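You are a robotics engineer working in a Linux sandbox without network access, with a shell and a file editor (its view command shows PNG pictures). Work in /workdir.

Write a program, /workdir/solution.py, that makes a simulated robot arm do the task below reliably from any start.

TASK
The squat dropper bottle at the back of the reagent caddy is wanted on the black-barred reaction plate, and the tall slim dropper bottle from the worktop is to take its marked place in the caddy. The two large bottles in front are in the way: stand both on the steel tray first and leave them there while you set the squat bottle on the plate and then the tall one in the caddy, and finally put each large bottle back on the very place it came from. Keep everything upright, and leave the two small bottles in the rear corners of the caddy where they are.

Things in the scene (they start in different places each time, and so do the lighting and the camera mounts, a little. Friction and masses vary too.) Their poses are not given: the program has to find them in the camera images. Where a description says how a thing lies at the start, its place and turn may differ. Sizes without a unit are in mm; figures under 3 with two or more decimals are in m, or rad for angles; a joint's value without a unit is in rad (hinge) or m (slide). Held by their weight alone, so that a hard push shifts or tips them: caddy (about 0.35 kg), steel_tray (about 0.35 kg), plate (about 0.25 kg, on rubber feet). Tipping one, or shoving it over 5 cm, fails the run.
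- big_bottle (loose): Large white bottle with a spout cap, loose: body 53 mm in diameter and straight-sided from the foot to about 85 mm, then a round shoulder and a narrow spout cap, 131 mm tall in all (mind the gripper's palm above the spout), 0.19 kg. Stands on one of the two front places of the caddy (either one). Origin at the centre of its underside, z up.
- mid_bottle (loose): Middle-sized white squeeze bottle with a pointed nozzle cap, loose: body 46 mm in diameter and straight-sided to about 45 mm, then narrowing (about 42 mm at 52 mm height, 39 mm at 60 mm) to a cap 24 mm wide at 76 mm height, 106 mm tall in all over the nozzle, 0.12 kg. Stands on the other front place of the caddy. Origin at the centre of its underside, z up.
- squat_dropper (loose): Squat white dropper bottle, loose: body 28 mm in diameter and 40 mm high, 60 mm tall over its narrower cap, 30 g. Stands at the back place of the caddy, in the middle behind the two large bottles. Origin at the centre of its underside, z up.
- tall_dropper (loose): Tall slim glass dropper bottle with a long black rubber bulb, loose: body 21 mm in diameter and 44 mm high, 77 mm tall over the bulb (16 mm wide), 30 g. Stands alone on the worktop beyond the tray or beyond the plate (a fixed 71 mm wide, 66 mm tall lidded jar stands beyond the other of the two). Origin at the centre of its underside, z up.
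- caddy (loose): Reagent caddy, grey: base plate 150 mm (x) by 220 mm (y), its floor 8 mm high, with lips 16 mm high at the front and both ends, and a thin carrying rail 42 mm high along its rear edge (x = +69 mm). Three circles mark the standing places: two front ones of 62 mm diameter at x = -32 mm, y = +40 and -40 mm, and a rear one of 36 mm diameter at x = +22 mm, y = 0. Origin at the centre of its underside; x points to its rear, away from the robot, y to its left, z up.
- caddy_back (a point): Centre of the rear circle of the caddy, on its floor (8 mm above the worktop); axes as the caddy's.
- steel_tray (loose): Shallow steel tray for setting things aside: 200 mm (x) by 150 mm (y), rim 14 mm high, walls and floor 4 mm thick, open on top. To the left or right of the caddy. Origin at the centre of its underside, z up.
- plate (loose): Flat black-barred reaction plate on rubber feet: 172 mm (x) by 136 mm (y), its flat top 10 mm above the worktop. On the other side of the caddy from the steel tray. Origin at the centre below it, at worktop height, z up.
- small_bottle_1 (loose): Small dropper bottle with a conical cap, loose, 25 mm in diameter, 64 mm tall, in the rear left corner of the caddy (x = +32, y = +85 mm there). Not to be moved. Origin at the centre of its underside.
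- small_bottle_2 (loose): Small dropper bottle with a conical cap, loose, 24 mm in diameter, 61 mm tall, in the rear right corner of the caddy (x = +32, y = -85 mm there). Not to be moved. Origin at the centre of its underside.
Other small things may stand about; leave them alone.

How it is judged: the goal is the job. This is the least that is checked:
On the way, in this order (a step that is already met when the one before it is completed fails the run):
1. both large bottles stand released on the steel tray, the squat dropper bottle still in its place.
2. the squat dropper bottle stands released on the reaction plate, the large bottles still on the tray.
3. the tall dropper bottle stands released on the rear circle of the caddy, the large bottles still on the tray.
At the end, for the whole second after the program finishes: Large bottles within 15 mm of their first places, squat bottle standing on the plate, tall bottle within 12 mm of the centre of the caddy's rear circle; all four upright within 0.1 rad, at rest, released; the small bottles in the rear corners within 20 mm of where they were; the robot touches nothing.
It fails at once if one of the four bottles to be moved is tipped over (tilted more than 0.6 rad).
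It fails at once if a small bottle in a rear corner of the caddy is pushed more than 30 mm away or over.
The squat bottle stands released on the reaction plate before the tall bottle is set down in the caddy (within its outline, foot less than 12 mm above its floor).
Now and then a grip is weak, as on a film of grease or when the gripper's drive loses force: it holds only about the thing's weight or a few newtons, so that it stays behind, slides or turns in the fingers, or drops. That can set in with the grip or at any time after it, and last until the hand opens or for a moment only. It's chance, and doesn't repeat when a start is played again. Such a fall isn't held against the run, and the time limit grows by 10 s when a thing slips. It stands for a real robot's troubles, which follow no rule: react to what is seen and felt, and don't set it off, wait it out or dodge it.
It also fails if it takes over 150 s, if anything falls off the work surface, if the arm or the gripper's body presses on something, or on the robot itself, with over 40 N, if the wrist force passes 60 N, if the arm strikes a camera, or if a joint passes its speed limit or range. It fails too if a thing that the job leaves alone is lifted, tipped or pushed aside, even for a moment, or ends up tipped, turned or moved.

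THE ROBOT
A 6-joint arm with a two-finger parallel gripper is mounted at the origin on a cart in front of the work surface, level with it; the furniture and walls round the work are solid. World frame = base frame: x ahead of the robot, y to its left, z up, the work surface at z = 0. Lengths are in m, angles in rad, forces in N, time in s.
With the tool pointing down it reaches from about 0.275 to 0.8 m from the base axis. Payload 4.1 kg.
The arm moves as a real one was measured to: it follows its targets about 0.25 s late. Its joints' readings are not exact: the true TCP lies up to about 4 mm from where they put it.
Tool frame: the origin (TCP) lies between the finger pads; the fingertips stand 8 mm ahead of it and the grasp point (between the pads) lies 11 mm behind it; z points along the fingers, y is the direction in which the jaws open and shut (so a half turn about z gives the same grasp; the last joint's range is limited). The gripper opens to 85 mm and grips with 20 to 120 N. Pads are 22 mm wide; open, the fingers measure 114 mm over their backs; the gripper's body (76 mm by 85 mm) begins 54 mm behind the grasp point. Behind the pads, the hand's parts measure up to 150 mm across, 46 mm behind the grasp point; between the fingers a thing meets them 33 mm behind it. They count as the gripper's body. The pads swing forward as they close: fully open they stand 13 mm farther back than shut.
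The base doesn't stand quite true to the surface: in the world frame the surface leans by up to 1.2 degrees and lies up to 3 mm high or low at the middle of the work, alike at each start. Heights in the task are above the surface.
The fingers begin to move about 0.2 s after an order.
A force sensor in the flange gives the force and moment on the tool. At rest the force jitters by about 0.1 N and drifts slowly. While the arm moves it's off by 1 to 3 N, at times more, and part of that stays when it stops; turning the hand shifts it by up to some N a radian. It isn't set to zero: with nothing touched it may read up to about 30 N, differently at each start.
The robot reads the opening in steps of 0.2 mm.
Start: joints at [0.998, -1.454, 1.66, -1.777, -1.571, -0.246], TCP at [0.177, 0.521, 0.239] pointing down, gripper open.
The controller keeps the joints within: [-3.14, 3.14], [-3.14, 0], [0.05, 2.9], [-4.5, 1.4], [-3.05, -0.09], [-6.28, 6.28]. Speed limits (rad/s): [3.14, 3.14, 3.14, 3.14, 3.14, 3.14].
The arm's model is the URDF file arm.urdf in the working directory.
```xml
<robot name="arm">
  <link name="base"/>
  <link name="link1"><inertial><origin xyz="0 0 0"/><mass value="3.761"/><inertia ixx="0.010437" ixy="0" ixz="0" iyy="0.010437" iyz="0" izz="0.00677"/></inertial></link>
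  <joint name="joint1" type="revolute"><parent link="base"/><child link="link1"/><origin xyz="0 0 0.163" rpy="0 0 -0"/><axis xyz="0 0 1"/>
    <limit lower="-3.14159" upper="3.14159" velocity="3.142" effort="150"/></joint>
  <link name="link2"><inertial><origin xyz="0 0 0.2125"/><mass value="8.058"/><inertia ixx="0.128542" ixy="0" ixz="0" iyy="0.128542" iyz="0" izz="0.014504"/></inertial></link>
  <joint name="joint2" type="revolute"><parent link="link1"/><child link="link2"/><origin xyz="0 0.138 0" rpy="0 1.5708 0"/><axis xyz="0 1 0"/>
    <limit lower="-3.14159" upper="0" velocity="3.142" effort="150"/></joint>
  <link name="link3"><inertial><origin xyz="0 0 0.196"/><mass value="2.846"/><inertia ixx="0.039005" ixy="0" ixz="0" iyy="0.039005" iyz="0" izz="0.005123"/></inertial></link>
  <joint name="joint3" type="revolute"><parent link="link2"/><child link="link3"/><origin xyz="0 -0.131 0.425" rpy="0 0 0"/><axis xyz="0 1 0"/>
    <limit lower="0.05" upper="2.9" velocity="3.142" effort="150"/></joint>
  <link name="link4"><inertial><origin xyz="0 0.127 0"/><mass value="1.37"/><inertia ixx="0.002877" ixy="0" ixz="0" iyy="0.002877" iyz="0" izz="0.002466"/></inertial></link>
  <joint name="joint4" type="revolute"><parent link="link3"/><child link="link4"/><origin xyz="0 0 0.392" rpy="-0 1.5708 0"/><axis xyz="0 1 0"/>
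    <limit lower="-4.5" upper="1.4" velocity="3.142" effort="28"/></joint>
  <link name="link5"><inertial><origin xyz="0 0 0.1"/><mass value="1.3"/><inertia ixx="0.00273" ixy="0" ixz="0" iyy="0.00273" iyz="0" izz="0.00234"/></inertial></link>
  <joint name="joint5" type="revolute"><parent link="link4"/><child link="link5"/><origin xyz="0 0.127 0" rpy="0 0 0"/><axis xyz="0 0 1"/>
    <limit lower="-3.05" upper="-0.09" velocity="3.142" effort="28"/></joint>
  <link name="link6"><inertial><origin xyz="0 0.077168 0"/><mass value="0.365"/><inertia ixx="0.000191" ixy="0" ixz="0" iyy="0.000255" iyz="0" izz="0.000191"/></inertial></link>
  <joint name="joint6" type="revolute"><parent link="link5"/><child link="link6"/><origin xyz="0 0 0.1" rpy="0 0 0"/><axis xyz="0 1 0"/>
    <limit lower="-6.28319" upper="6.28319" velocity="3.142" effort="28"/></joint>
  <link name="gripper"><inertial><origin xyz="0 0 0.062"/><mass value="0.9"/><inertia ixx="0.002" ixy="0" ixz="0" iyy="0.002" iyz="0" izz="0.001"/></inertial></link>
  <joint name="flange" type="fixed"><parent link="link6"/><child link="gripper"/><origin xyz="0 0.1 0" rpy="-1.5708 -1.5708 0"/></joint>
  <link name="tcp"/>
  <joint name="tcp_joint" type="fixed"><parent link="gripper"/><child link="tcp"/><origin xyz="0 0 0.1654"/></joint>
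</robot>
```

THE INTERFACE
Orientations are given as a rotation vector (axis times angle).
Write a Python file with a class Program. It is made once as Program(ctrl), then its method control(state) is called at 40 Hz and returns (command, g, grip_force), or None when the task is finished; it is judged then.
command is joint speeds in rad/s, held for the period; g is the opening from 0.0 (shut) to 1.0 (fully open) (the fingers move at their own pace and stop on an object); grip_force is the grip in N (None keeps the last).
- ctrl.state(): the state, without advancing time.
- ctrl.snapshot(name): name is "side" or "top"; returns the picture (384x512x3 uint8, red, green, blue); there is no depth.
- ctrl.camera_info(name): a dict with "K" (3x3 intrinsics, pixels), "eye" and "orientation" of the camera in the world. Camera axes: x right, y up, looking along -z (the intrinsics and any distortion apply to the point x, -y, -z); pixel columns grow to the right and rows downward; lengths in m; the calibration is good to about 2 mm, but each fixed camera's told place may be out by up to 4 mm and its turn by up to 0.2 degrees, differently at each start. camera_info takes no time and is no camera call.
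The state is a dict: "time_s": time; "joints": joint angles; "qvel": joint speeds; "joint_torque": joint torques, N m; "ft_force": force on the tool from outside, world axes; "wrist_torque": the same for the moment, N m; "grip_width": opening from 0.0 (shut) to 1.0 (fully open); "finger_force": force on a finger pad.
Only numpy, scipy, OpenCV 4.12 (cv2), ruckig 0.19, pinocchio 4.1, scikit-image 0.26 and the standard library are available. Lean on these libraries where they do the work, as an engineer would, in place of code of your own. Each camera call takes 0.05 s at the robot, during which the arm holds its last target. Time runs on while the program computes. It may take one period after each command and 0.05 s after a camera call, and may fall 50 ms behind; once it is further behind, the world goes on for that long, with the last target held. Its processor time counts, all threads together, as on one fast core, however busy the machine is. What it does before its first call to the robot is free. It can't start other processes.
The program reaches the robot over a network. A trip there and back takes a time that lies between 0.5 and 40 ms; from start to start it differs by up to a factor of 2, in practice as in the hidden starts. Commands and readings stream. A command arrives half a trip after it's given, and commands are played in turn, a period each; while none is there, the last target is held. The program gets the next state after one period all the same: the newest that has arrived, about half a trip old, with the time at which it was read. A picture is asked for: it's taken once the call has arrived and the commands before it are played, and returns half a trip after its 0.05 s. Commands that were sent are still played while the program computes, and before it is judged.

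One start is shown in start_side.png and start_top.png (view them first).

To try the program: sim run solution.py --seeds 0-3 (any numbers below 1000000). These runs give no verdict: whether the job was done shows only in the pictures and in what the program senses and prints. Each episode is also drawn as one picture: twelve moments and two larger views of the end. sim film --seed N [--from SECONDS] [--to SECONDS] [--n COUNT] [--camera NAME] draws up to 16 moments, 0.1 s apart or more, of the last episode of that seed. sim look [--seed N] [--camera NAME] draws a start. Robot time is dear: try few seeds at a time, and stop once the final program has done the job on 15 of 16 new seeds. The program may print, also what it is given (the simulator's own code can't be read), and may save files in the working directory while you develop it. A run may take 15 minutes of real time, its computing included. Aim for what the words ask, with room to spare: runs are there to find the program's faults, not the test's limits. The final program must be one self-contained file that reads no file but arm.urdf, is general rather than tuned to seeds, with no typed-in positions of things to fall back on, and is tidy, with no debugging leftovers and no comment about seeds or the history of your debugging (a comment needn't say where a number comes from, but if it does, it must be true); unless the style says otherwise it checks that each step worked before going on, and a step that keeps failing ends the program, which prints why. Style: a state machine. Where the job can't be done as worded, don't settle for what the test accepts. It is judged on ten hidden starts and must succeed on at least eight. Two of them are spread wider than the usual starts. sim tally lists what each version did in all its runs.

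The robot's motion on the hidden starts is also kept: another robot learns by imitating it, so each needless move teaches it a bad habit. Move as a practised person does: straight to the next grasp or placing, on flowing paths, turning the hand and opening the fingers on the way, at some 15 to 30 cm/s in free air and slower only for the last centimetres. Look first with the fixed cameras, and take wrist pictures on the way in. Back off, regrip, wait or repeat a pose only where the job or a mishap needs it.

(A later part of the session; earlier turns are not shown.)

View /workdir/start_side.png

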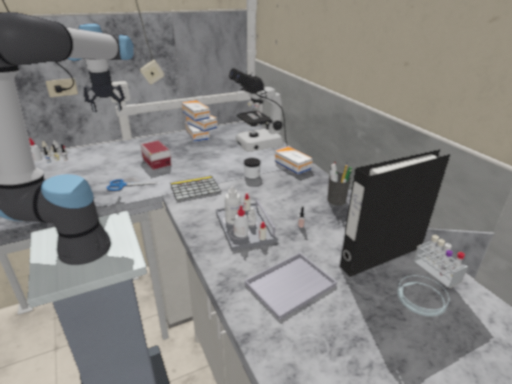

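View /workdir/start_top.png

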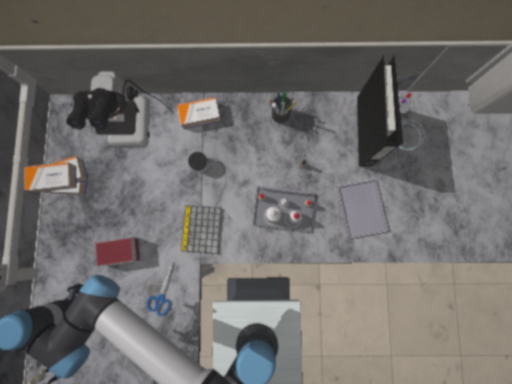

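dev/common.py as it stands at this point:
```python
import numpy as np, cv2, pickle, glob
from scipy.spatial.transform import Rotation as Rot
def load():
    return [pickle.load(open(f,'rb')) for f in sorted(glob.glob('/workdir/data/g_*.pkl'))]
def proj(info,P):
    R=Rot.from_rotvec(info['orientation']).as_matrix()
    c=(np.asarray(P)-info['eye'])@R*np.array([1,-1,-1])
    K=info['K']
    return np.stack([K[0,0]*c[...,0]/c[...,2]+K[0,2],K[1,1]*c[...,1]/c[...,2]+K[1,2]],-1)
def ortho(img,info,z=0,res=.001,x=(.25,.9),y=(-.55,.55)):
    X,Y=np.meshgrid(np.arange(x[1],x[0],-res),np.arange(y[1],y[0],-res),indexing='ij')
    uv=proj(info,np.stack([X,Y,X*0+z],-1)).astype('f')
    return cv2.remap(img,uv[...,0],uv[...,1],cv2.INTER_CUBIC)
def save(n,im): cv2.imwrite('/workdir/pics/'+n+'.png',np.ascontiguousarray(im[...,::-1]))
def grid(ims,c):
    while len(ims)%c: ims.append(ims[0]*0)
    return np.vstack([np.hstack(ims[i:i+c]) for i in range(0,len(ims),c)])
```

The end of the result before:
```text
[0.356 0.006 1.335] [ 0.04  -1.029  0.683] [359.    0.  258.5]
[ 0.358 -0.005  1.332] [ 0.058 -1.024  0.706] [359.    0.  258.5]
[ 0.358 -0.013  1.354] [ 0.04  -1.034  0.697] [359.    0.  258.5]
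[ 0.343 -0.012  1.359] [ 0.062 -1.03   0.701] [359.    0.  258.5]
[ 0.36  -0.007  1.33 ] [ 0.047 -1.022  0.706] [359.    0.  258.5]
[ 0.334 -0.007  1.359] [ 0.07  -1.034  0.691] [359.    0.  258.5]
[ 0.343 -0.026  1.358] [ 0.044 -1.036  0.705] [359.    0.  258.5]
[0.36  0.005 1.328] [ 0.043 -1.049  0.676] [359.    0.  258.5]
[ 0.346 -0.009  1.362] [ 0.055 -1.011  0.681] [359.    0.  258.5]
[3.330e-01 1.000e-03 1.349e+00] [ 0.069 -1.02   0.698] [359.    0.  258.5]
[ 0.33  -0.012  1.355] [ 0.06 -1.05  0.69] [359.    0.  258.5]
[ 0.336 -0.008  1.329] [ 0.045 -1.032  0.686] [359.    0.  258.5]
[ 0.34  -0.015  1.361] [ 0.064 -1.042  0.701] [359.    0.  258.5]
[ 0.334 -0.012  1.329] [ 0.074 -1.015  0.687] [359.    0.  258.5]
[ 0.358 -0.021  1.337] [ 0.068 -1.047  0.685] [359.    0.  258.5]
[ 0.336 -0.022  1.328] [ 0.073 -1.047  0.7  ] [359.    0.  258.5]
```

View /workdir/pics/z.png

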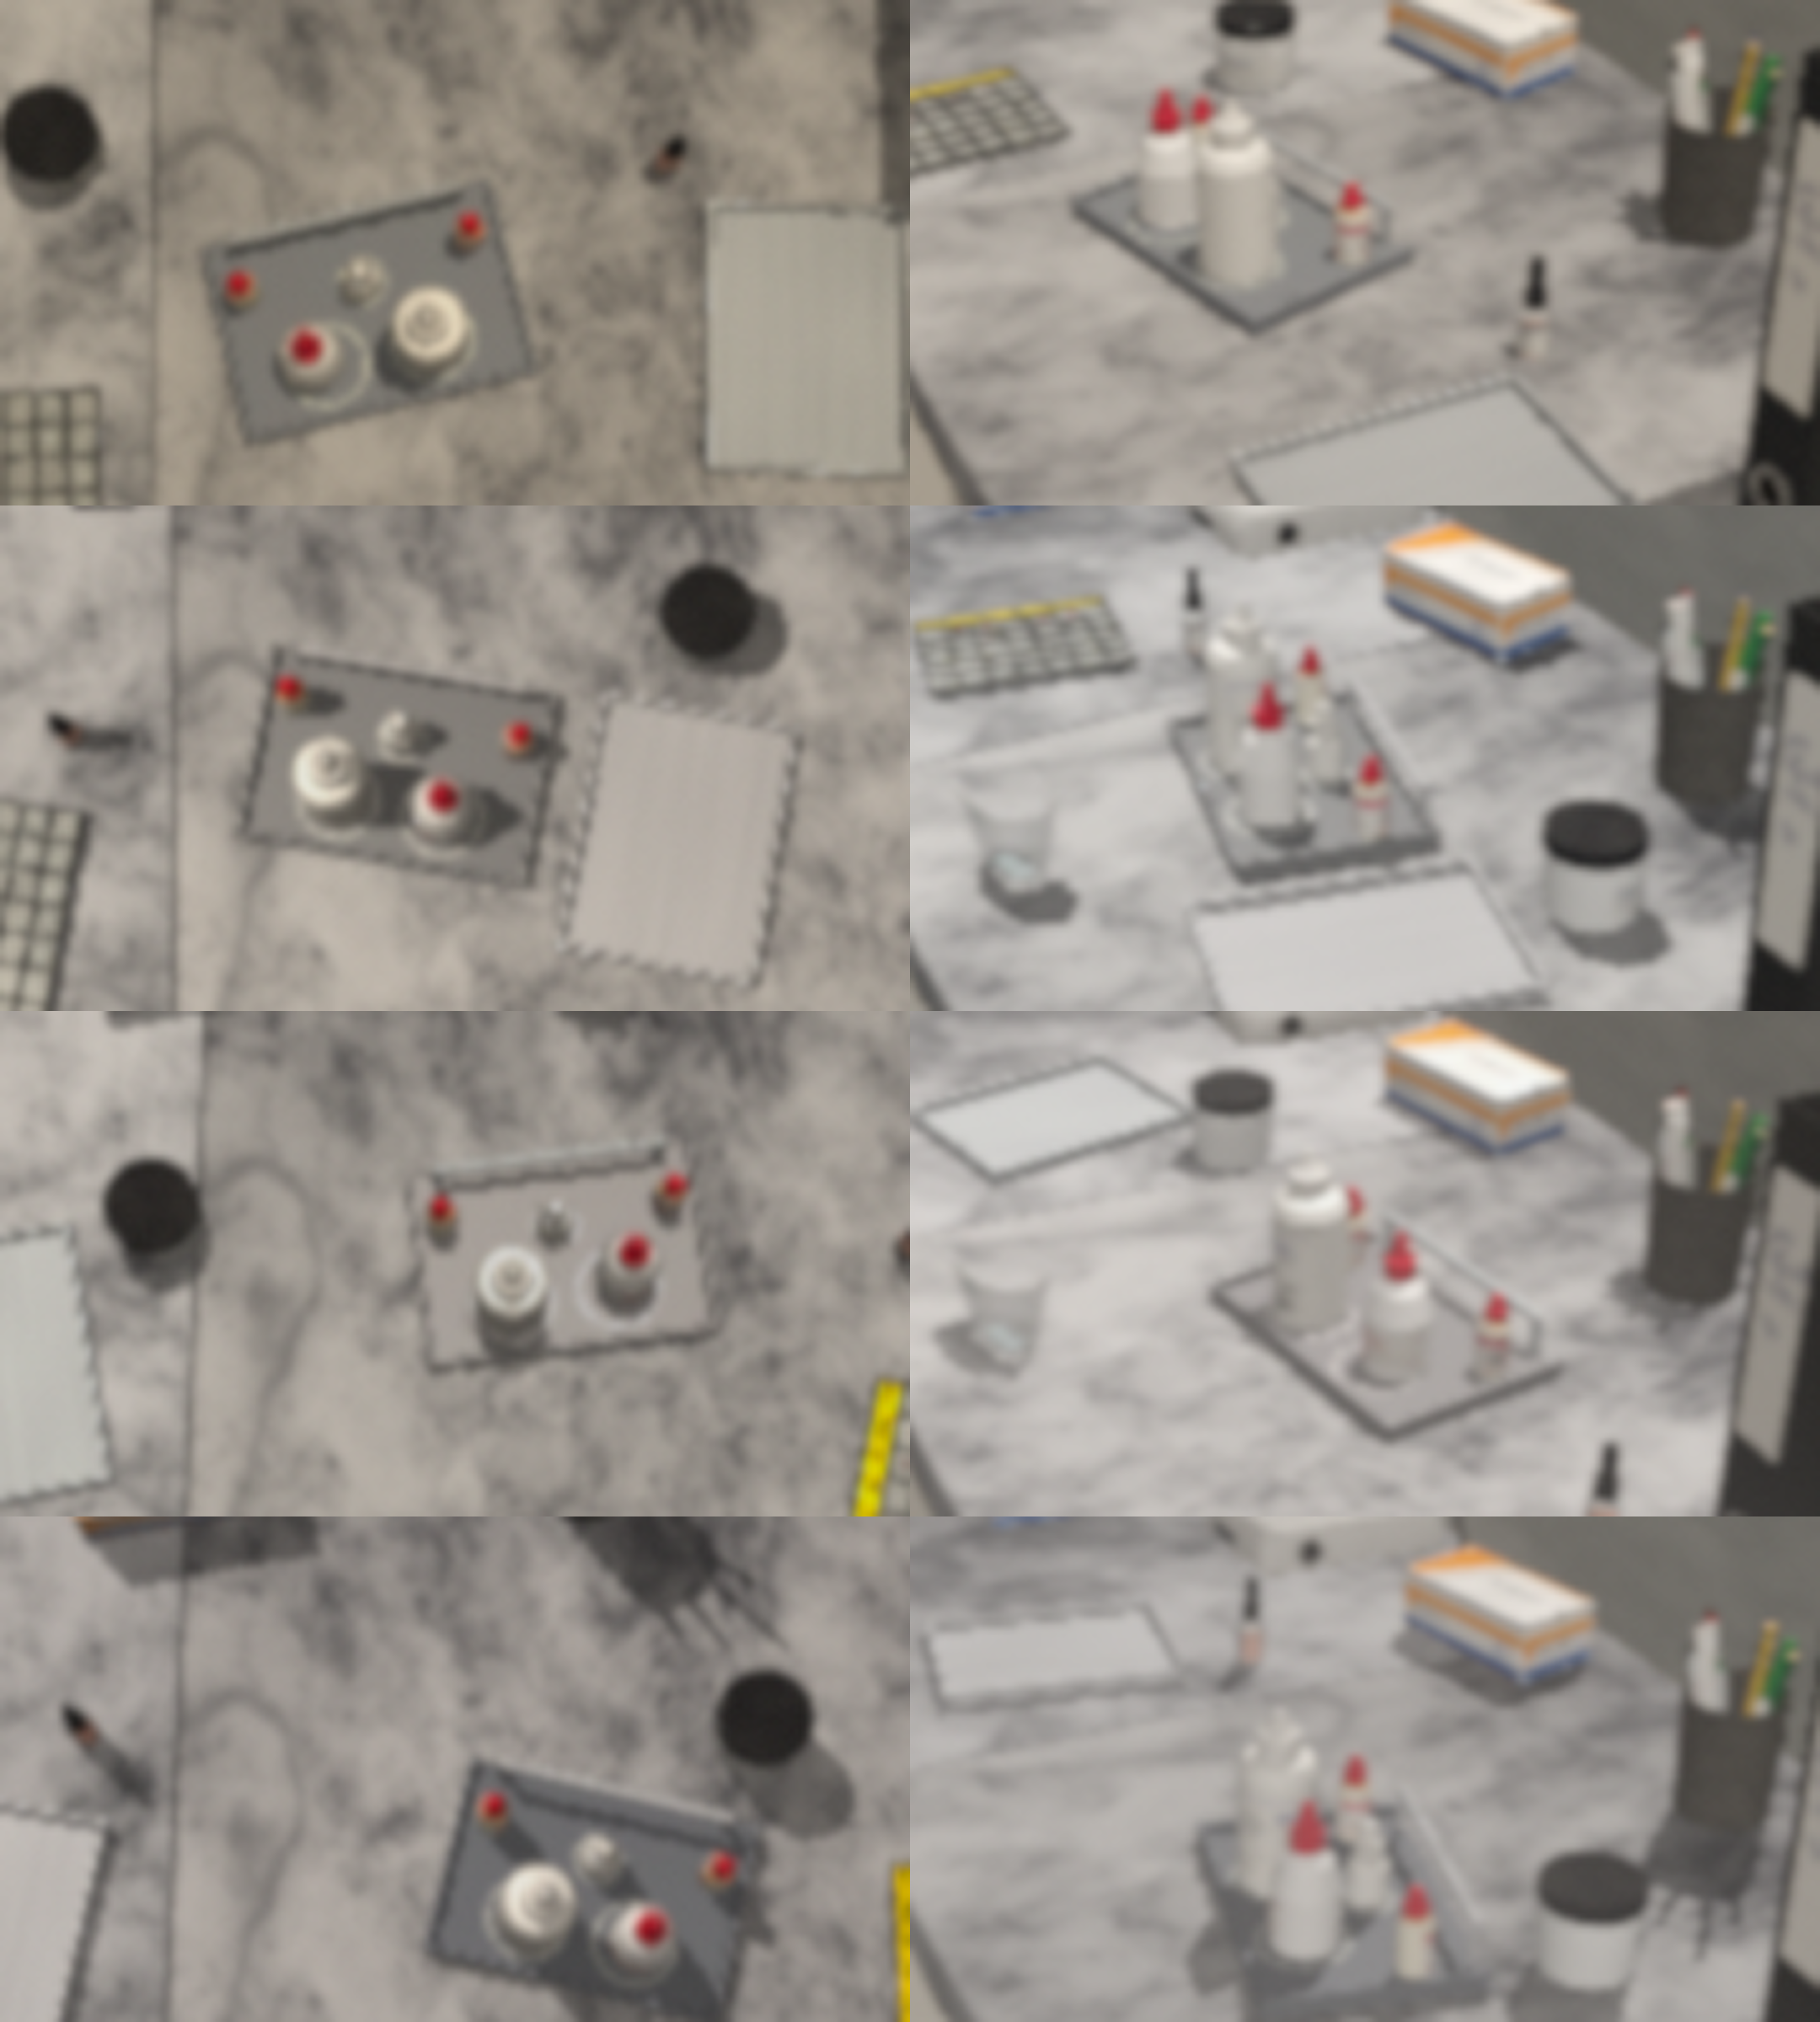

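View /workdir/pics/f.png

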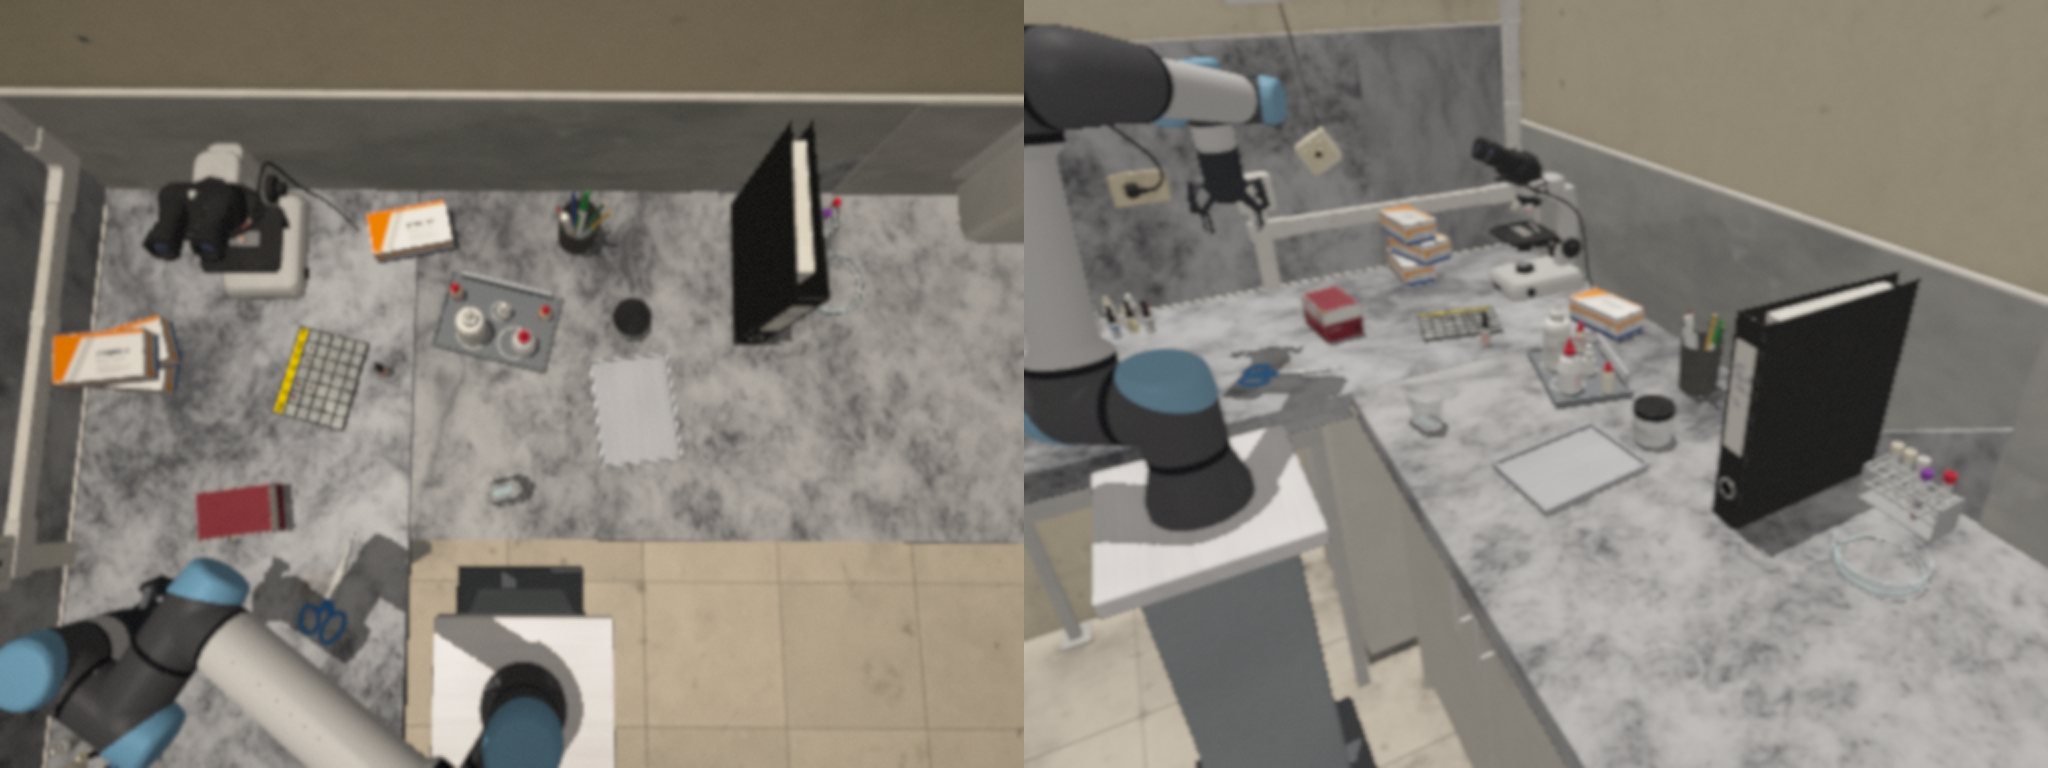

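```bash
cd /workdir/dev; cat > reg.py <<'E'
from common import *
np.set_printoptions(precision=1,suppress=True,linewidth=200)
D=load()
def hp(im):
    g=np.log(im.astype('f').mean(2)+5); return np.clip(cv2.GaussianBlur(g,(0,0),2)-cv2.GaussianBlur(g,(0,0),10),-.08,.08)
res=.002;X=(.2,.95);Y=(-.9,.9)
T=[hp(ortho(d['top'][0],d['top_info'],0,res,X,Y)) for d in D]
S=[hp(ortho(d['side'][0],d['side_info'],0,res,X,Y)) for d in D]
def shift(a,b,x,y,h=28,m=12):
    r=int((X[1]-x)/res);c=int((Y[1]-y)/res)
    R=cv2.matchTemplate(b[r-h-m:r+h+m,c-h-m:c+h+m],a[r-h:r+h,c-h:c+h],cv2.TM_CCOEFF_NORMED)
    i,j=np.unravel_index(R.argmax(),R.shape)
    if min(i,j)==0 or max(i,j)==2*m or R.max()<.55: return np.array([np.nan]*2)
    f=lambda a,b,c:.5*(a-c)/(a-2*b+c)
    return -np.array([i-m+f(*R[i-1:i+2,j]),j-m+f(*R[i,j-1:j+2])])*res*1000
mT=np.median(T,0);mS=np.median(S,0)
pts=[(x,y) for x in(.35,.45,.55,.65,.76) for y in(-.55,-.4,-.25,-.1,.05,.2,.35,.5)]
for n,A,m in(('top',T,mT),('side',S,mS)):
    print(n,np.array([np.nanmedian([shift(m,a,*p) for p in pts],0) for a in A]).T)
rows=[]
for p in pts:
    s=np.array([shift(a,b,*p) for a,b in zip(T,S)]); ok=np.isfinite(s[:,0]).sum()
    if ok<8: continue
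    s=np.nanmean(s,0); P=np.array(p)
    v=(P-[.055,-1.03])/.695-(P-[.346,-.01])/1.345
    z=s@v/(v@v); rows.append([*p,z]); print(p,ok,s,round(z,1),(s-z*v))
r=np.array(rows);print(np.linalg.lstsq(np.c_[r[:,0]-.55,r[:,1],r[:,0]*0+1],r[:,2],rcond=None)[0])
E
python3 reg.py 2>&1 | grep -v Warn
```

```text
top [[ 2.4 -2.9 -0.2  3.5 -5.4 -1.3  0.8  1.5  0.2 -1.1  4.7 -6.1 -0.3 -1.2  1.7 -1. ]
 [-1.   3.8 -4.4  0.3 -0.6 -0.7 -2.  -0.3  1.1 -1.7  0.6 -1.8  1.6  3.6 -0.5  2. ]]
side [[-1.4  2.4  1.9  3.3 -0.8  0.7  5.3 -0.4  1.   1.9 -3.5  3.6 -3.2 -1.3 -0.2 -1.5]
 [-1.2 -5.  -4.7  6.5 -3.   2.7  2.8  1.7  5.1 -6.5  1.9  5.   0.4 -2.6  0.8 -1.3]]
(0.35, -0.55) 16 [-0.4 -3.9] -3.2 [ 0.9 -0.4]
(0.35, -0.4) 10 [ 1.8 -2. ] -1.0 [ 2.2 -0.8]
(0.35, -0.25) 16 [1.8 0.1] 0.5 [ 1.6 -0.5]
(0.35, -0.1) 14 [ 3.5 -3.2] -1.4 [ 4.1 -1.2]
(0.35, 0.05) 16 [ 1. -0.] 0.2 [ 0.9 -0.2]
(0.35, 0.2) 16 [-0.1  1.9] 1.1 [-0.6  0.2]
(0.35, 0.35) 16 [0.9 6.8] 3.9 [-0.7  0.2]
(0.45, -0.55) 16 [-2.2 -4.8] -4.4 [-0.1  0. ]
(0.45, -0.4) 16 [-0.3 -0.3] -0.3 [-0.2  0.1]
(0.45, -0.25) 16 [3.1 4. ] 3.5 [ 1.4 -0.5]
(0.45, -0.1) 16 [-0.4 -0.4] -0.3 [-0.2  0.1]
(0.45, 0.05) 16 [-0.3  4. ] 2.3 [-1.4  0.5]
(0.45, 0.2) 13 [-1.3  2.8] 1.4 [-2.   0.6]
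(0.45, 0.35) 14 [ 2.9 11.2] 6.5 [-0.3  0.1]
(0.45, 0.5) 16 [ 6.  10.2] 6.0 [ 3.  -0.8]
(0.55, -0.55) 16 [-2.5 -4.5] -4.2 [-0.1  0.1]
(0.55, -0.4) 15 [-0.7 -0.6] -0.6 [-0.3  0.1]
(0.55, -0.25) 16 [-1.   2.6] 1.4 [-1.8  0.8]
(0.55, -0.1) 14 [0.3 1.8] 1.2 [-0.3  0.1]
(0.55, 0.2) 8 [-0.4  6.3] 3.4 [-2.3  0.8]
(0.55, 0.5) 16 [1.2 6.6] 3.5 [-0.8  0.2]
(0.65, -0.55) 16 [-3.7 -4.2] -4.3 [-1.   0.6]
(0.65, -0.4) 16 [-2.   6.8] 3.8 [-4.4  2.3]
(0.65, -0.25) 11 [-5.5 -2.6] -3.3 [-3.4  1.6]
(0.65, -0.1) 9 [-2.3  1.8] 0.5 [-2.6  1.1]
(0.65, 0.35) 8 [1.  7.3] 3.9 [-1.4  0.5]
(0.65, 0.5) 14 [1.2 7.6] 3.9 [-1.3  0.4]
(0.76, -0.1) 12 [0.7 0.4] 0.4 [ 0.4 -0.2]
(0.76, 0.05) 13 [2.3 2.7] 2.1 [ 0.8 -0.4]
(0.76, 0.2) 11 [4.2 2.4] 2.2 [ 2.6 -1.1]
(0.76, 0.35) 8 [-2.  10.4] 4.8 [-5.4  2.2]
[0.9 7.  1.4]
```

```bash
cd /workdir; cat > dev/ident.py <<'E'
import numpy as np, pickle
class Program:
    def __init__(s,ctrl): s.k=0; s.log=[]; s.c=ctrl
    def control(s,st):
        k=s.k; s.k+=1; v=np.zeros(6); g=1.
        if 10<=k<40: v[0]=-.4; v[5]=.5
        if 80<=k<110: v[1]=-.15; v[2]=-.1; v[3]=.25
        if 140<=k<190: g=0.
        if 190<=k<230: g=.6
        s.log.append((st,v,g))
        if k==260:
            pickle.dump(s.log,open('/workdir/data/ident.pkl','wb')); return None
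        return v,g,25.
E
sim run dev/ident.py --seeds 0; python3 -c "
import pickle,numpy as np
np.set_printoptions(precision=4,suppress=True,linewidth=200)
L=pickle.load(open('data/ident.pkl','rb'));q0=L[0][0]['joints'];c=np.zeros(6)
for k,(s,v,g) in enumerate(L):
    if 8<k<66 or (78<k<135 and k%2==0): print(k,round(s['time_s'],3),c[[0,5,1,3]],(s['joints']-q0)[[0,5,1,3]],s['qvel'][[0,1]],(s['ft_force']-L[0][0]['ft_force']).round(2))
    if 140<k<260 and k%2==0: print(k,g,round(s['grip_width']*85,1),round(s['finger_force'],1),end=' | ')
    c=c+v*.025
"
```

```bash
cd /workdir/dev; cat > red.py <<'E'
from common import *
np.set_printoptions(precision=1,suppress=True,linewidth=200)
D=load()
def ray(info,uv):
    R=Rot.from_rotvec(info['orientation']).as_matrix();K=info['K']
    return R@np.array([(uv[0]-K[0,2])/K[0,0],-(uv[1]-K[1,2])/K[1,1],-1])
def onz(info,uv,z):
    r=ray(info,uv);return (info['eye']+r*(z-info['eye'][2])/r[2])[:2]
for d in D:
    im=d['top'][0].astype('f');red=(im[...,0]-np.maximum(im[...,1],im[...,2]))/(im[...,0]+10)
    n,l,st,c=cv2.connectedComponentsWithStats((red>.33).astype('u1'))
    o=[]
    for i in range(1,n):
        p=onz(d['top_info'],c[i],.06)
        if abs(p[1])<.3 and .35<p[0]<.78:
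            yy,xx=np.nonzero(l==i);w=red[yy,xx]-.33
            o.append((st[i,4],red[yy,xx].max(),np.array([xx@w,yy@w])/w.sum()))
    o.sort(key=lambda a:-a[0])
    m=onz(d['top_info'],o[0][2],.094);a,b=[onz(d['top_info'],x[2],.061) for x in o[1:3]]
    if a[1]<b[1]:a,b=b,a
    ey=(a-b)/np.linalg.norm(a-b);ex=np.array([ey[1],-ey[0]]);c=(a+b)/2-.032*ex
    print([(int(x[0]),round(float(x[1]),2)) for x in o],round(np.linalg.norm(a-b)*1e3,1),c*1e3,round(np.degrees(np.arctan2(ex[1],ex[0]))),np.array([(m-c)@ex,(m-c)@ey])*1e3)
E
python3 red.py
```

```text
seed 0: ran (7.8 s)
  peaks (forces smoothed over 0.04 s; joint_speed as a share of its limit): {'wrist_N': 1.0, 'joint_speed': 0.16}
seed 0 drawn, picture: /workdir/pics/film_19_0.png
1 run
9 0.225 [0. 0. 0. 0.] [ 0.  0.  0. -0.] [-0.0013 -0.0036] [ 0.2  -0.   -0.15]
10 0.25 [0. 0. 0. 0.] [ 0.  0.  0. -0.] [0.0009 0.0022] [-0.14 -0.24  0.03]
11 0.275 [-0.01    0.0125  0.      0.    ] [0. 0. 0. 0.] [ 0.0008 -0.0022] [ 0.01 -0.    0.09]
12 0.3 [-0.02   0.025  0.     0.   ] [0. 0. 0. 0.] [-0.0007  0.0021] [-0.15 -0.05 -0.05]
13 0.325 [-0.03    0.0375  0.      0.    ] [-0.0002  0.0003  0.     -0.    ] [-0.0103  0.0009] [-0.6   0.02  0.18]
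14 0.35 [-0.04  0.05  0.    0.  ] [-0.0009  0.0013 -0.      0.    ] [-0.041   0.0004] [-1.08  0.79  0.33]
15 0.375 [-0.05    0.0625  0.      0.    ] [-0.0024  0.0033 -0.      0.    ] [-0.0799 -0.0016] [-1.62  0.92  0.36]
16 0.4 [-0.06   0.075  0.     0.   ] [-0.0048  0.0066 -0.0001  0.    ] [-0.1173  0.0023] [-1.44  0.28  0.37]
17 0.425 [-0.07    0.0875  0.      0.    ] [-0.0083  0.011  -0.0001  0.    ] [-0.1547  0.0016] [-1.98  0.68 -0.27]
18 0.45 [-0.08  0.1   0.    0.  ] [-0.0126  0.0165 -0.0001  0.    ] [-0.1889  0.0016] [-1.28  0.33  0.07]
19 0.475 [-0.09    0.1125  0.      0.    ] [-0.0178  0.0231 -0.0001  0.    ] [-0.2247  0.0038] [ 0.04  0.47 -1.05]
20 0.5 [-0.1    0.125  0.     0.   ] [-0.0237  0.0304 -0.      0.    ] [-0.2507  0.0002] [-0.51  0.07 -0.11]
21 0.525 [-0.11    0.1375  0.      0.    ] [-0.0303  0.0386 -0.      0.    ] [-0.2766 -0.002 ] [-0.72  0.35 -1.06]
22 0.55 [-0.12  0.15  0.    0.  ] [-0.0375  0.0475 -0.      0.    ] [-0.2974  0.    ] [-0.33  0.8  -1.11]
23 0.575 [-0.13    0.1625  0.      0.    ] [-0.0451  0.057  -0.0001 -0.    ] [-0.3124 -0.0019] [-0.65  1.42 -1.82]
24 0.6 [-0.14   0.175  0.     0.   ] [-0.0531  0.0669 -0.      0.    ] [-0.3281 -0.0024] [-0.19 -0.41  0.04]
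25 0.625 [-0.15    0.1875  0.      0.    ] [-0.0614  0.0773 -0.     -0.    ] [-0.3427  0.0026] [-0.1   0.07 -0.33]
26 0.65 [-0.16  0.2   0.    0.  ] [-0.0701  0.0881 -0.      0.    ] [-0.3504  0.0039] [0.46 1.1  0.27]
27 0.675 [-0.17    0.2125  0.      0.    ] [-0.079   0.0991  0.     -0.    ] [-0.3586 -0.0017] [-0.39  0.6  -0.56]
28 0.7 [-0.18   0.225  0.     0.   ] [-0.088   0.1104  0.     -0.    ] [-0.3673  0.0042] [ 0.5  -0.22 -0.44]
29 0.725 [-0.19    0.2375  0.      0.    ] [-0.0973  0.1219 -0.      0.    ] [-0.3715 -0.0001] [ 1.02 -0.83 -0.28]
30 0.75 [-0.2   0.25  0.    0.  ] [-0.1066  0.1336  0.     -0.    ] [-0.3788  0.0015] [ 0.65 -0.55  0.34]
31 0.775 [-0.21    0.2625  0.      0.    ] [-0.1161  0.1454  0.     -0.    ] [-0.3835 -0.0008] [ 0.45 -0.08 -0.07]
32 0.8 [-0.22   0.275  0.     0.   ] [-0.1257  0.1574  0.     -0.    ] [-0.3874  0.0013] [ 1.65 -0.25 -0.68]
33 0.825 [-0.23    0.2875  0.      0.    ] [-0.1354  0.1694  0.     -0.    ] [-0.3897 -0.0022] [ 1.69 -0.91 -0.16]
34 0.85 [-0.24  0.3   0.    0.  ] [-0.1451  0.1815  0.0001 -0.    ] [-0.3919 -0.0002] [ 3.18 -1.41  0.03]
35 0.875 [-0.25    0.3125  0.      0.    ] [-0.1549  0.1937  0.      0.    ] [-0.3898  0.0004] [ 2.25 -0.33 -0.5 ]
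36 0.9 [-0.26   0.325  0.     0.   ] [-0.1647  0.2059  0.      0.    ] [-0.3911 -0.    ] [ 2.7  -1.06 -0.35]
37 0.925 [-0.27    0.3375  0.      0.    ] [-0.1745  0.2183  0.     -0.    ] [-0.3935 -0.0008] [ 3.2  -1.14 -1.09]
38 0.95 [-0.28  0.35  0.    0.  ] [-0.1844  0.2306  0.     -0.    ] [-0.3941 -0.0011] [ 2.66 -1.73 -0.61]
39 0.975 [-0.29    0.3625  0.      0.    ] [-0.1943  0.2429  0.     -0.    ] [-0.3974  0.0005] [ 2.7  -1.23 -0.23]
40 1.0 [-0.3    0.375  0.     0.   ] [-0.2042  0.2553  0.     -0.    ] [-0.3973  0.0014] [ 3.25 -1.21 -0.9 ]
41 1.025 [-0.3    0.375  0.     0.   ] [-0.2141  0.2677  0.     -0.    ] [-0.3955 -0.0005] [ 5.59 -0.72 -0.29]
42 1.05 [-0.3    0.375  0.     0.   ] [-0.2241  0.2802  0.     -0.    ] [-0.3972  0.0012] [ 4.16 -1.67 -0.64]
43 1.075 [-0.3    0.375  0.     0.   ] [-0.2339  0.2924  0.     -0.    ] [-0.3852  0.0048] [ 4.07 -1.55 -0.29]
44 1.1 [-0.3    0.375  0.     0.   ] [-0.2431  0.3038  0.     -0.    ] [-0.3539  0.0016] [ 5.19 -2.24 -0.66]
45 1.125 [-0.3    0.375  0.     0.   ] [-0.2516  0.3142  0.0001 -0.    ] [-0.3199  0.0004] [ 5.44 -2.17 -0.  ]
46 1.15 [-0.3    0.375  0.     0.   ] [-0.2591  0.3234  0.0001 -0.    ] [-0.2788 -0.0002] [ 5.89 -3.01 -0.39]
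47 1.175 [-0.3    0.375  0.     0.   ] [-0.2656  0.3315  0.0001 -0.    ] [-0.2428 -0.0005] [ 5.76 -3.26 -0.38]
48 1.2 [-0.3    0.375  0.     0.   ] [-0.2713  0.3384  0.0001 -0.    ] [-0.2078  0.0016] [ 6.34 -2.27 -0.81]
49 1.225 [-0.3    0.375  0.     0.   ] [-0.276   0.3444  0.0001 -0.    ] [-0.1753 -0.0006] [ 5.72 -3.52 -0.27]
50 1.25 [-0.3    0.375  0.     0.   ] [-0.2801  0.3495  0.0001 -0.    ] [-0.1492 -0.0046] [ 5.21 -3.43  0.21]
51 1.275 [-0.3    0.375  0.     0.   ] [-0.2835  0.3538  0.0001 -0.    ] [-0.1232  0.0043] [ 5.14 -3.1   0.46]
52 1.3 [-0.3    0.375  0.     0.   ] [-0.2864  0.3574  0.0001 -0.    ] [-0.1044 -0.0007] [ 4.59 -3.02 -0.09]
53 1.325 [-0.3    0.375  0.     0.   ] [-0.2888  0.3604  0.0001 -0.    ] [-0.0881  0.0022] [ 4.89 -2.97 -0.19]
54 1.35 [-0.3    0.375  0.     0.   ] [-0.2907  0.3629  0.0001 -0.    ] [-0.0721 -0.    ] [ 5.15 -3.36 -0.57]
55 1.375 [-0.3    0.375  0.     0.   ] [-0.2924  0.3651  0.0001 -0.    ] [-0.0598  0.0009] [ 5.13 -2.64 -1.19]
56 1.4 [-0.3    0.375  0.     0.   ] [-0.2937  0.3668  0.0001 -0.    ] [-0.0493 -0.0014] [ 5.43 -1.67 -1.1 ]
57 1.425 [-0.3    0.375  0.     0.   ] [-0.2949  0.3683  0.0001 -0.    ] [-0.0416 -0.0007] [ 5.39 -2.26 -0.71]
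58 1.45 [-0.3    0.375  0.     0.   ] [-0.2958  0.3695  0.     -0.    ] [-0.032  -0.0009] [ 5.4  -2.97 -0.24]
59 1.475 [-0.3    0.375  0.     0.   ] [-0.2965  0.3705  0.     -0.    ] [-0.0258  0.0007] [ 5.14 -2.84 -0.46]
60 1.5 [-0.3    0.375  0.     0.   ] [-0.2971  0.3713  0.      0.    ] [-0.0228  0.0013] [ 5.23 -2.4  -0.45]
61 1.525 [-0.3    0.375  0.     0.   ] [-0.2977  0.372   0.      0.    ] [-0.0194  0.0003] [ 5.04 -2.85  0.18]
62 1.55 [-0.3    0.375  0.     0.   ] [-0.2981  0.3725  0.      0.    ] [-0.0165  0.0034] [ 5.08 -2.91 -0.28]
63 1.575 [-0.3    0.375  0.     0.   ] [-0.2985  0.373   0.     -0.    ] [-0.0151 -0.0023] [ 4.87 -2.66 -0.13]
64 1.6 [-0.3    0.375  0.     0.   ] [-0.2987  0.3733  0.     -0.    ] [-0.0079  0.0015] [ 5.09 -2.19 -0.59]
65 1.625 [-0.3    0.375  0.     0.   ] [-0.299   0.3736  0.     -0.    ] [-0.01   -0.0019] [ 5.37 -2.6  -0.05]
80 2.0 [-0.3    0.375  0.     0.   ] [-0.2999  0.375   0.     -0.    ] [-0.0001 -0.0036] [ 5.8  -2.57 -0.71]
82 2.05 [-0.3     0.375  -0.0075  0.0125] [-0.3    0.375 -0.    -0.   ] [-0.0012 -0.0003] [ 5.79 -2.54 -1.1 ]
84 2.1 [-0.3    0.375 -0.015  0.025] [-0.3     0.375  -0.0003  0.0008] [-0.0016 -0.0184] [ 5.62 -2.39 -1.45]
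86 2.15 [-0.3     0.375  -0.0225  0.0375] [-0.3     0.375  -0.0017  0.0033] [ 0.0013 -0.0418] [ 5.39 -1.97 -1.81]
88 2.2 [-0.3    0.375 -0.03   0.05 ] [-0.3     0.375  -0.0046  0.0083] [ 0.0011 -0.0707] [ 4.83 -2.31 -1.  ]
90 2.25 [-0.3     0.375  -0.0375  0.0625] [-0.3     0.375  -0.0088  0.0152] [-0.0036 -0.0924] [ 5.25 -2.86 -0.55]
92 2.3 [-0.3    0.375 -0.045  0.075] [-0.3     0.375  -0.0139  0.0238] [-0.0006 -0.1116] [ 5.26 -1.98 -0.79]
94 2.35 [-0.3     0.375  -0.0525  0.0875] [-0.3     0.375  -0.0198  0.0335] [-0.0001 -0.1236] [ 5.9  -3.54 -1.56]
96 2.4 [-0.3    0.375 -0.06   0.1  ] [-0.3     0.375  -0.0262  0.044 ] [ 0.0001 -0.1328] [ 5.55 -2.55 -1.36]
98 2.45 [-0.3     0.375  -0.0675  0.1125] [-0.3     0.375  -0.033   0.0552] [ 0.     -0.1376] [ 5.45 -2.31 -0.84]
100 2.5 [-0.3    0.375 -0.075  0.125] [-0.3     0.375  -0.0399  0.0668] [-0.0015 -0.1415] [ 5.53 -3.05 -1.23]
102 2.55 [-0.3     0.375  -0.0825  0.1375] [-0.3     0.375  -0.0471  0.0787] [-0.0014 -0.1446] [ 5.9  -3.09 -0.81]
104 2.6 [-0.3    0.375 -0.09   0.15 ] [-0.3     0.375  -0.0544  0.0907] [ 0.0034 -0.1485] [ 5.4  -3.31 -1.13]
106 2.65 [-0.3     0.375  -0.0975  0.1625] [-0.3     0.375  -0.0617  0.1029] [ 0.0011 -0.1498] [ 5.79 -3.   -1.04]
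108 2.7 [-0.3    0.375 -0.105  0.175] [-0.3     0.375  -0.0691  0.1153] [-0.0031 -0.1474] [ 5.43 -2.66 -1.59]
110 2.75 [-0.3     0.375  -0.1125  0.1875] [-0.3     0.375  -0.0766  0.1276] [-0.0026 -0.149 ] [ 5.55 -2.75 -0.78]
112 2.8 [-0.3     0.375  -0.1125  0.1875] [-0.3    0.375 -0.084  0.14 ] [ 0.0057 -0.1472] [ 6.07 -3.44 -1.25]
114 2.85 [-0.3     0.375  -0.1125  0.1875] [-0.3     0.375  -0.0912  0.1519] [-0.0023 -0.1317] [ 5.36 -3.96 -0.14]
116 2.9 [-0.3     0.375  -0.1125  0.1875] [-0.3     0.375  -0.0972  0.1616] [-0.0007 -0.1082] [ 5.99 -3.37  0.03]
118 2.95 [-0.3     0.375  -0.1125  0.1875] [-0.3     0.375  -0.1019  0.1691] [ 0.001  -0.0792] [ 5.66 -2.88  0.57]
120 3.0 [-0.3     0.375  -0.1125  0.1875] [-0.2999  0.375  -0.1052  0.1747] [ 0.0021 -0.0554] [ 5.44 -3.6  -0.63]
122 3.05 [-0.3     0.375  -0.1125  0.1875] [-0.2999  0.375  -0.1075  0.1787] [ 0.0016 -0.0381] [ 6.56 -3.09 -0.72]
124 3.1 [-0.3     0.375  -0.1125  0.1875] [-0.3     0.375  -0.1091  0.1814] [-0.0026 -0.0247] [ 6.1  -2.66 -0.56]
126 3.15 [-0.3     0.375  -0.1125  0.1875] [-0.3     0.375  -0.1102  0.1834] [-0.0013 -0.0176] [ 5.76 -3.6  -1.29]
128 3.2 [-0.3     0.375  -0.1125  0.1875] [-0.3     0.375  -0.111   0.1847] [ 0.0008 -0.0138] [ 5.45 -3.49 -0.63]
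130 3.25 [-0.3     0.375  -0.1125  0.1875] [-0.3     0.3751 -0.1115  0.1856] [ 0.0038 -0.0105] [ 5.83 -3.4  -0.08]
132 3.3 [-0.3     0.375  -0.1125  0.1875] [-0.3     0.375  -0.1118  0.1862] [ 0.0023 -0.0018] [ 5.51 -3.04 -0.49]
134 3.35 [-0.3     0.375  -0.1125  0.1875] [-0.3     0.375  -0.112   0.1866] [-0.0001 -0.0027] [ 5.43 -3.2  -0.1 ]
142 0.0 84.9 0.0 | 144 0.0 84.9 0.0 | 146 0.0 84.9 0.0 | 148 0.0 84.9 0.0 | 150 0.0 79.5 0.0 | 152 0.0 72.8 0.0 | 154 0.0 66.0 0.0 | 156 0.0 58.7 0.0 | 158 0.0 51.4 0.0 | 160 0.0 43.7 0.0 | 162 0.0 35.9 0.0 | 164 0.0 28.1 0.0 | 166 0.0 20.1 0.0 | 168 0.0 12.3 0.0 | 170 0.0 4.6 0.0 | 172 0.0 0.2 0.0 | 174 0.0 0.0 0.0 | 176 0.0 0.0 0.0 | 178 0.0 0.0 0.0 | 180 0.0 0.0 0.0 | 182 0.0 0.0 0.0 | 184 0.0 0.0 0.0 | 186 0.0 0.0 0.0 | 188 0.0 0.0 0.0 | 190 0.6 0.0 0.0 | 192 0.6 0.0 0.0 | 194 0.6 0.0 0.0 | 196 0.6 0.0 0.0 | 198 0.6 0.0 0.0 | 200 0.6 6.0 0.0 | 202 0.6 13.3 0.0 | 204 0.6 20.8 0.0 | 206 0.6 28.1 0.0 | 208 0.6 35.6 0.0 | 210 0.6 43.1 0.0 | 212 0.6 50.0 0.0 | 214 0.6 50.9 0.0 | 216 0.6 51.1 0.0 | 218 0.6 51.1 0.0 | 220 0.6 51.1 0.0 | 222 0.6 51.1 0.0 | 224 0.6 51.1 0.0 | 226 0.6 51.1 0.0 | 228 0.6 51.1 0.0 | 230 1.0 51.1 0.0 | 232 1.0 51.1 0.0 | 234 1.0 51.1 0.0 | 236 1.0 51.1 0.0 | 238 1.0 51.1 0.0 | 240 1.0 56.8 0.0 | 242 1.0 64.0 0.0 | 244 1.0 71.0 0.0 | 246 1.0 77.6 0.0 | 248 1.0 83.9 0.0 | 250 1.0 84.9 0.0 | 252 1.0 84.9 0.0 | 254 1.0 84.9 0.0 | 256 1.0 84.9 0.0 | 258 1.0 84.9 0.0 |
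```

```text
[(29, 0.69), (20, 0.68), (16, 0.67)] 172.1 [691.3  53.9] -14 [-33.7 -61.9]
[(31, 0.72), (21, 0.69), (19, 0.72)] 169.8 [546.1  53.1] 13 [-28.8  47.5]
[(23, 0.68), (18, 0.69), (17, 0.68)] 169.6 [576.8 -14.4] 3 [-26.8  54.4]
[(23, 0.69), (21, 0.71), (18, 0.69)] 173.5 [597.1  39.1] -14 [-30.  -42.8]
[(28, 0.72), (19, 0.68), (18, 0.68)] 168.6 [554.7  34.3] -13 [-28.3 -42.3]
[(29, 0.73), (19, 0.68), (16, 0.68)] 165.9 [687.4 -80.2] -8 [-30.8  39.5]
[(21, 0.54), (14, 0.55), (14, 0.55)] 168.5 [508.2  69.7] -4 [-32.8 -61.6]
[(28, 0.69), (19, 0.71), (18, 0.68)] 168.4 [536.5  32.3] -8 [-30.8 -41. ]
[(29, 0.63), (18, 0.63), (15, 0.66)] 170.0 [614.7 -29.3] -10 [-31.6 -40.2]
[(29, 0.73), (19, 0.7), (19, 0.71)] 167.4 [601. -16.] 8 [-30.4 -39. ]
[(27, 0.71), (18, 0.68), (16, 0.68)] 172.4 [618.  -66.9] 6 [-21.1 -47.9]
[(32, 0.72), (21, 0.69), (21, 0.68)] 167.9 [ 531.2 -102.3] -15 [-28.7 -42.8]
[(23, 0.69), (21, 0.68), (16, 0.66)] 169.6 [636.9  77.9] -11 [-29.7 -44.8]
[(31, 0.72), (21, 0.71), (19, 0.69)] 164.3 [650.5  67.3] 10 [-27.9  37.8]
[(24, 0.59), (18, 0.6), (14, 0.61)] 168.7 [630.9  57.7] -9 [-33.5 -39.8]
[(24, 0.57), (15, 0.57), (14, 0.58)] 171.0 [542.9  74.7] -14 [-33.5 -41. ]
```

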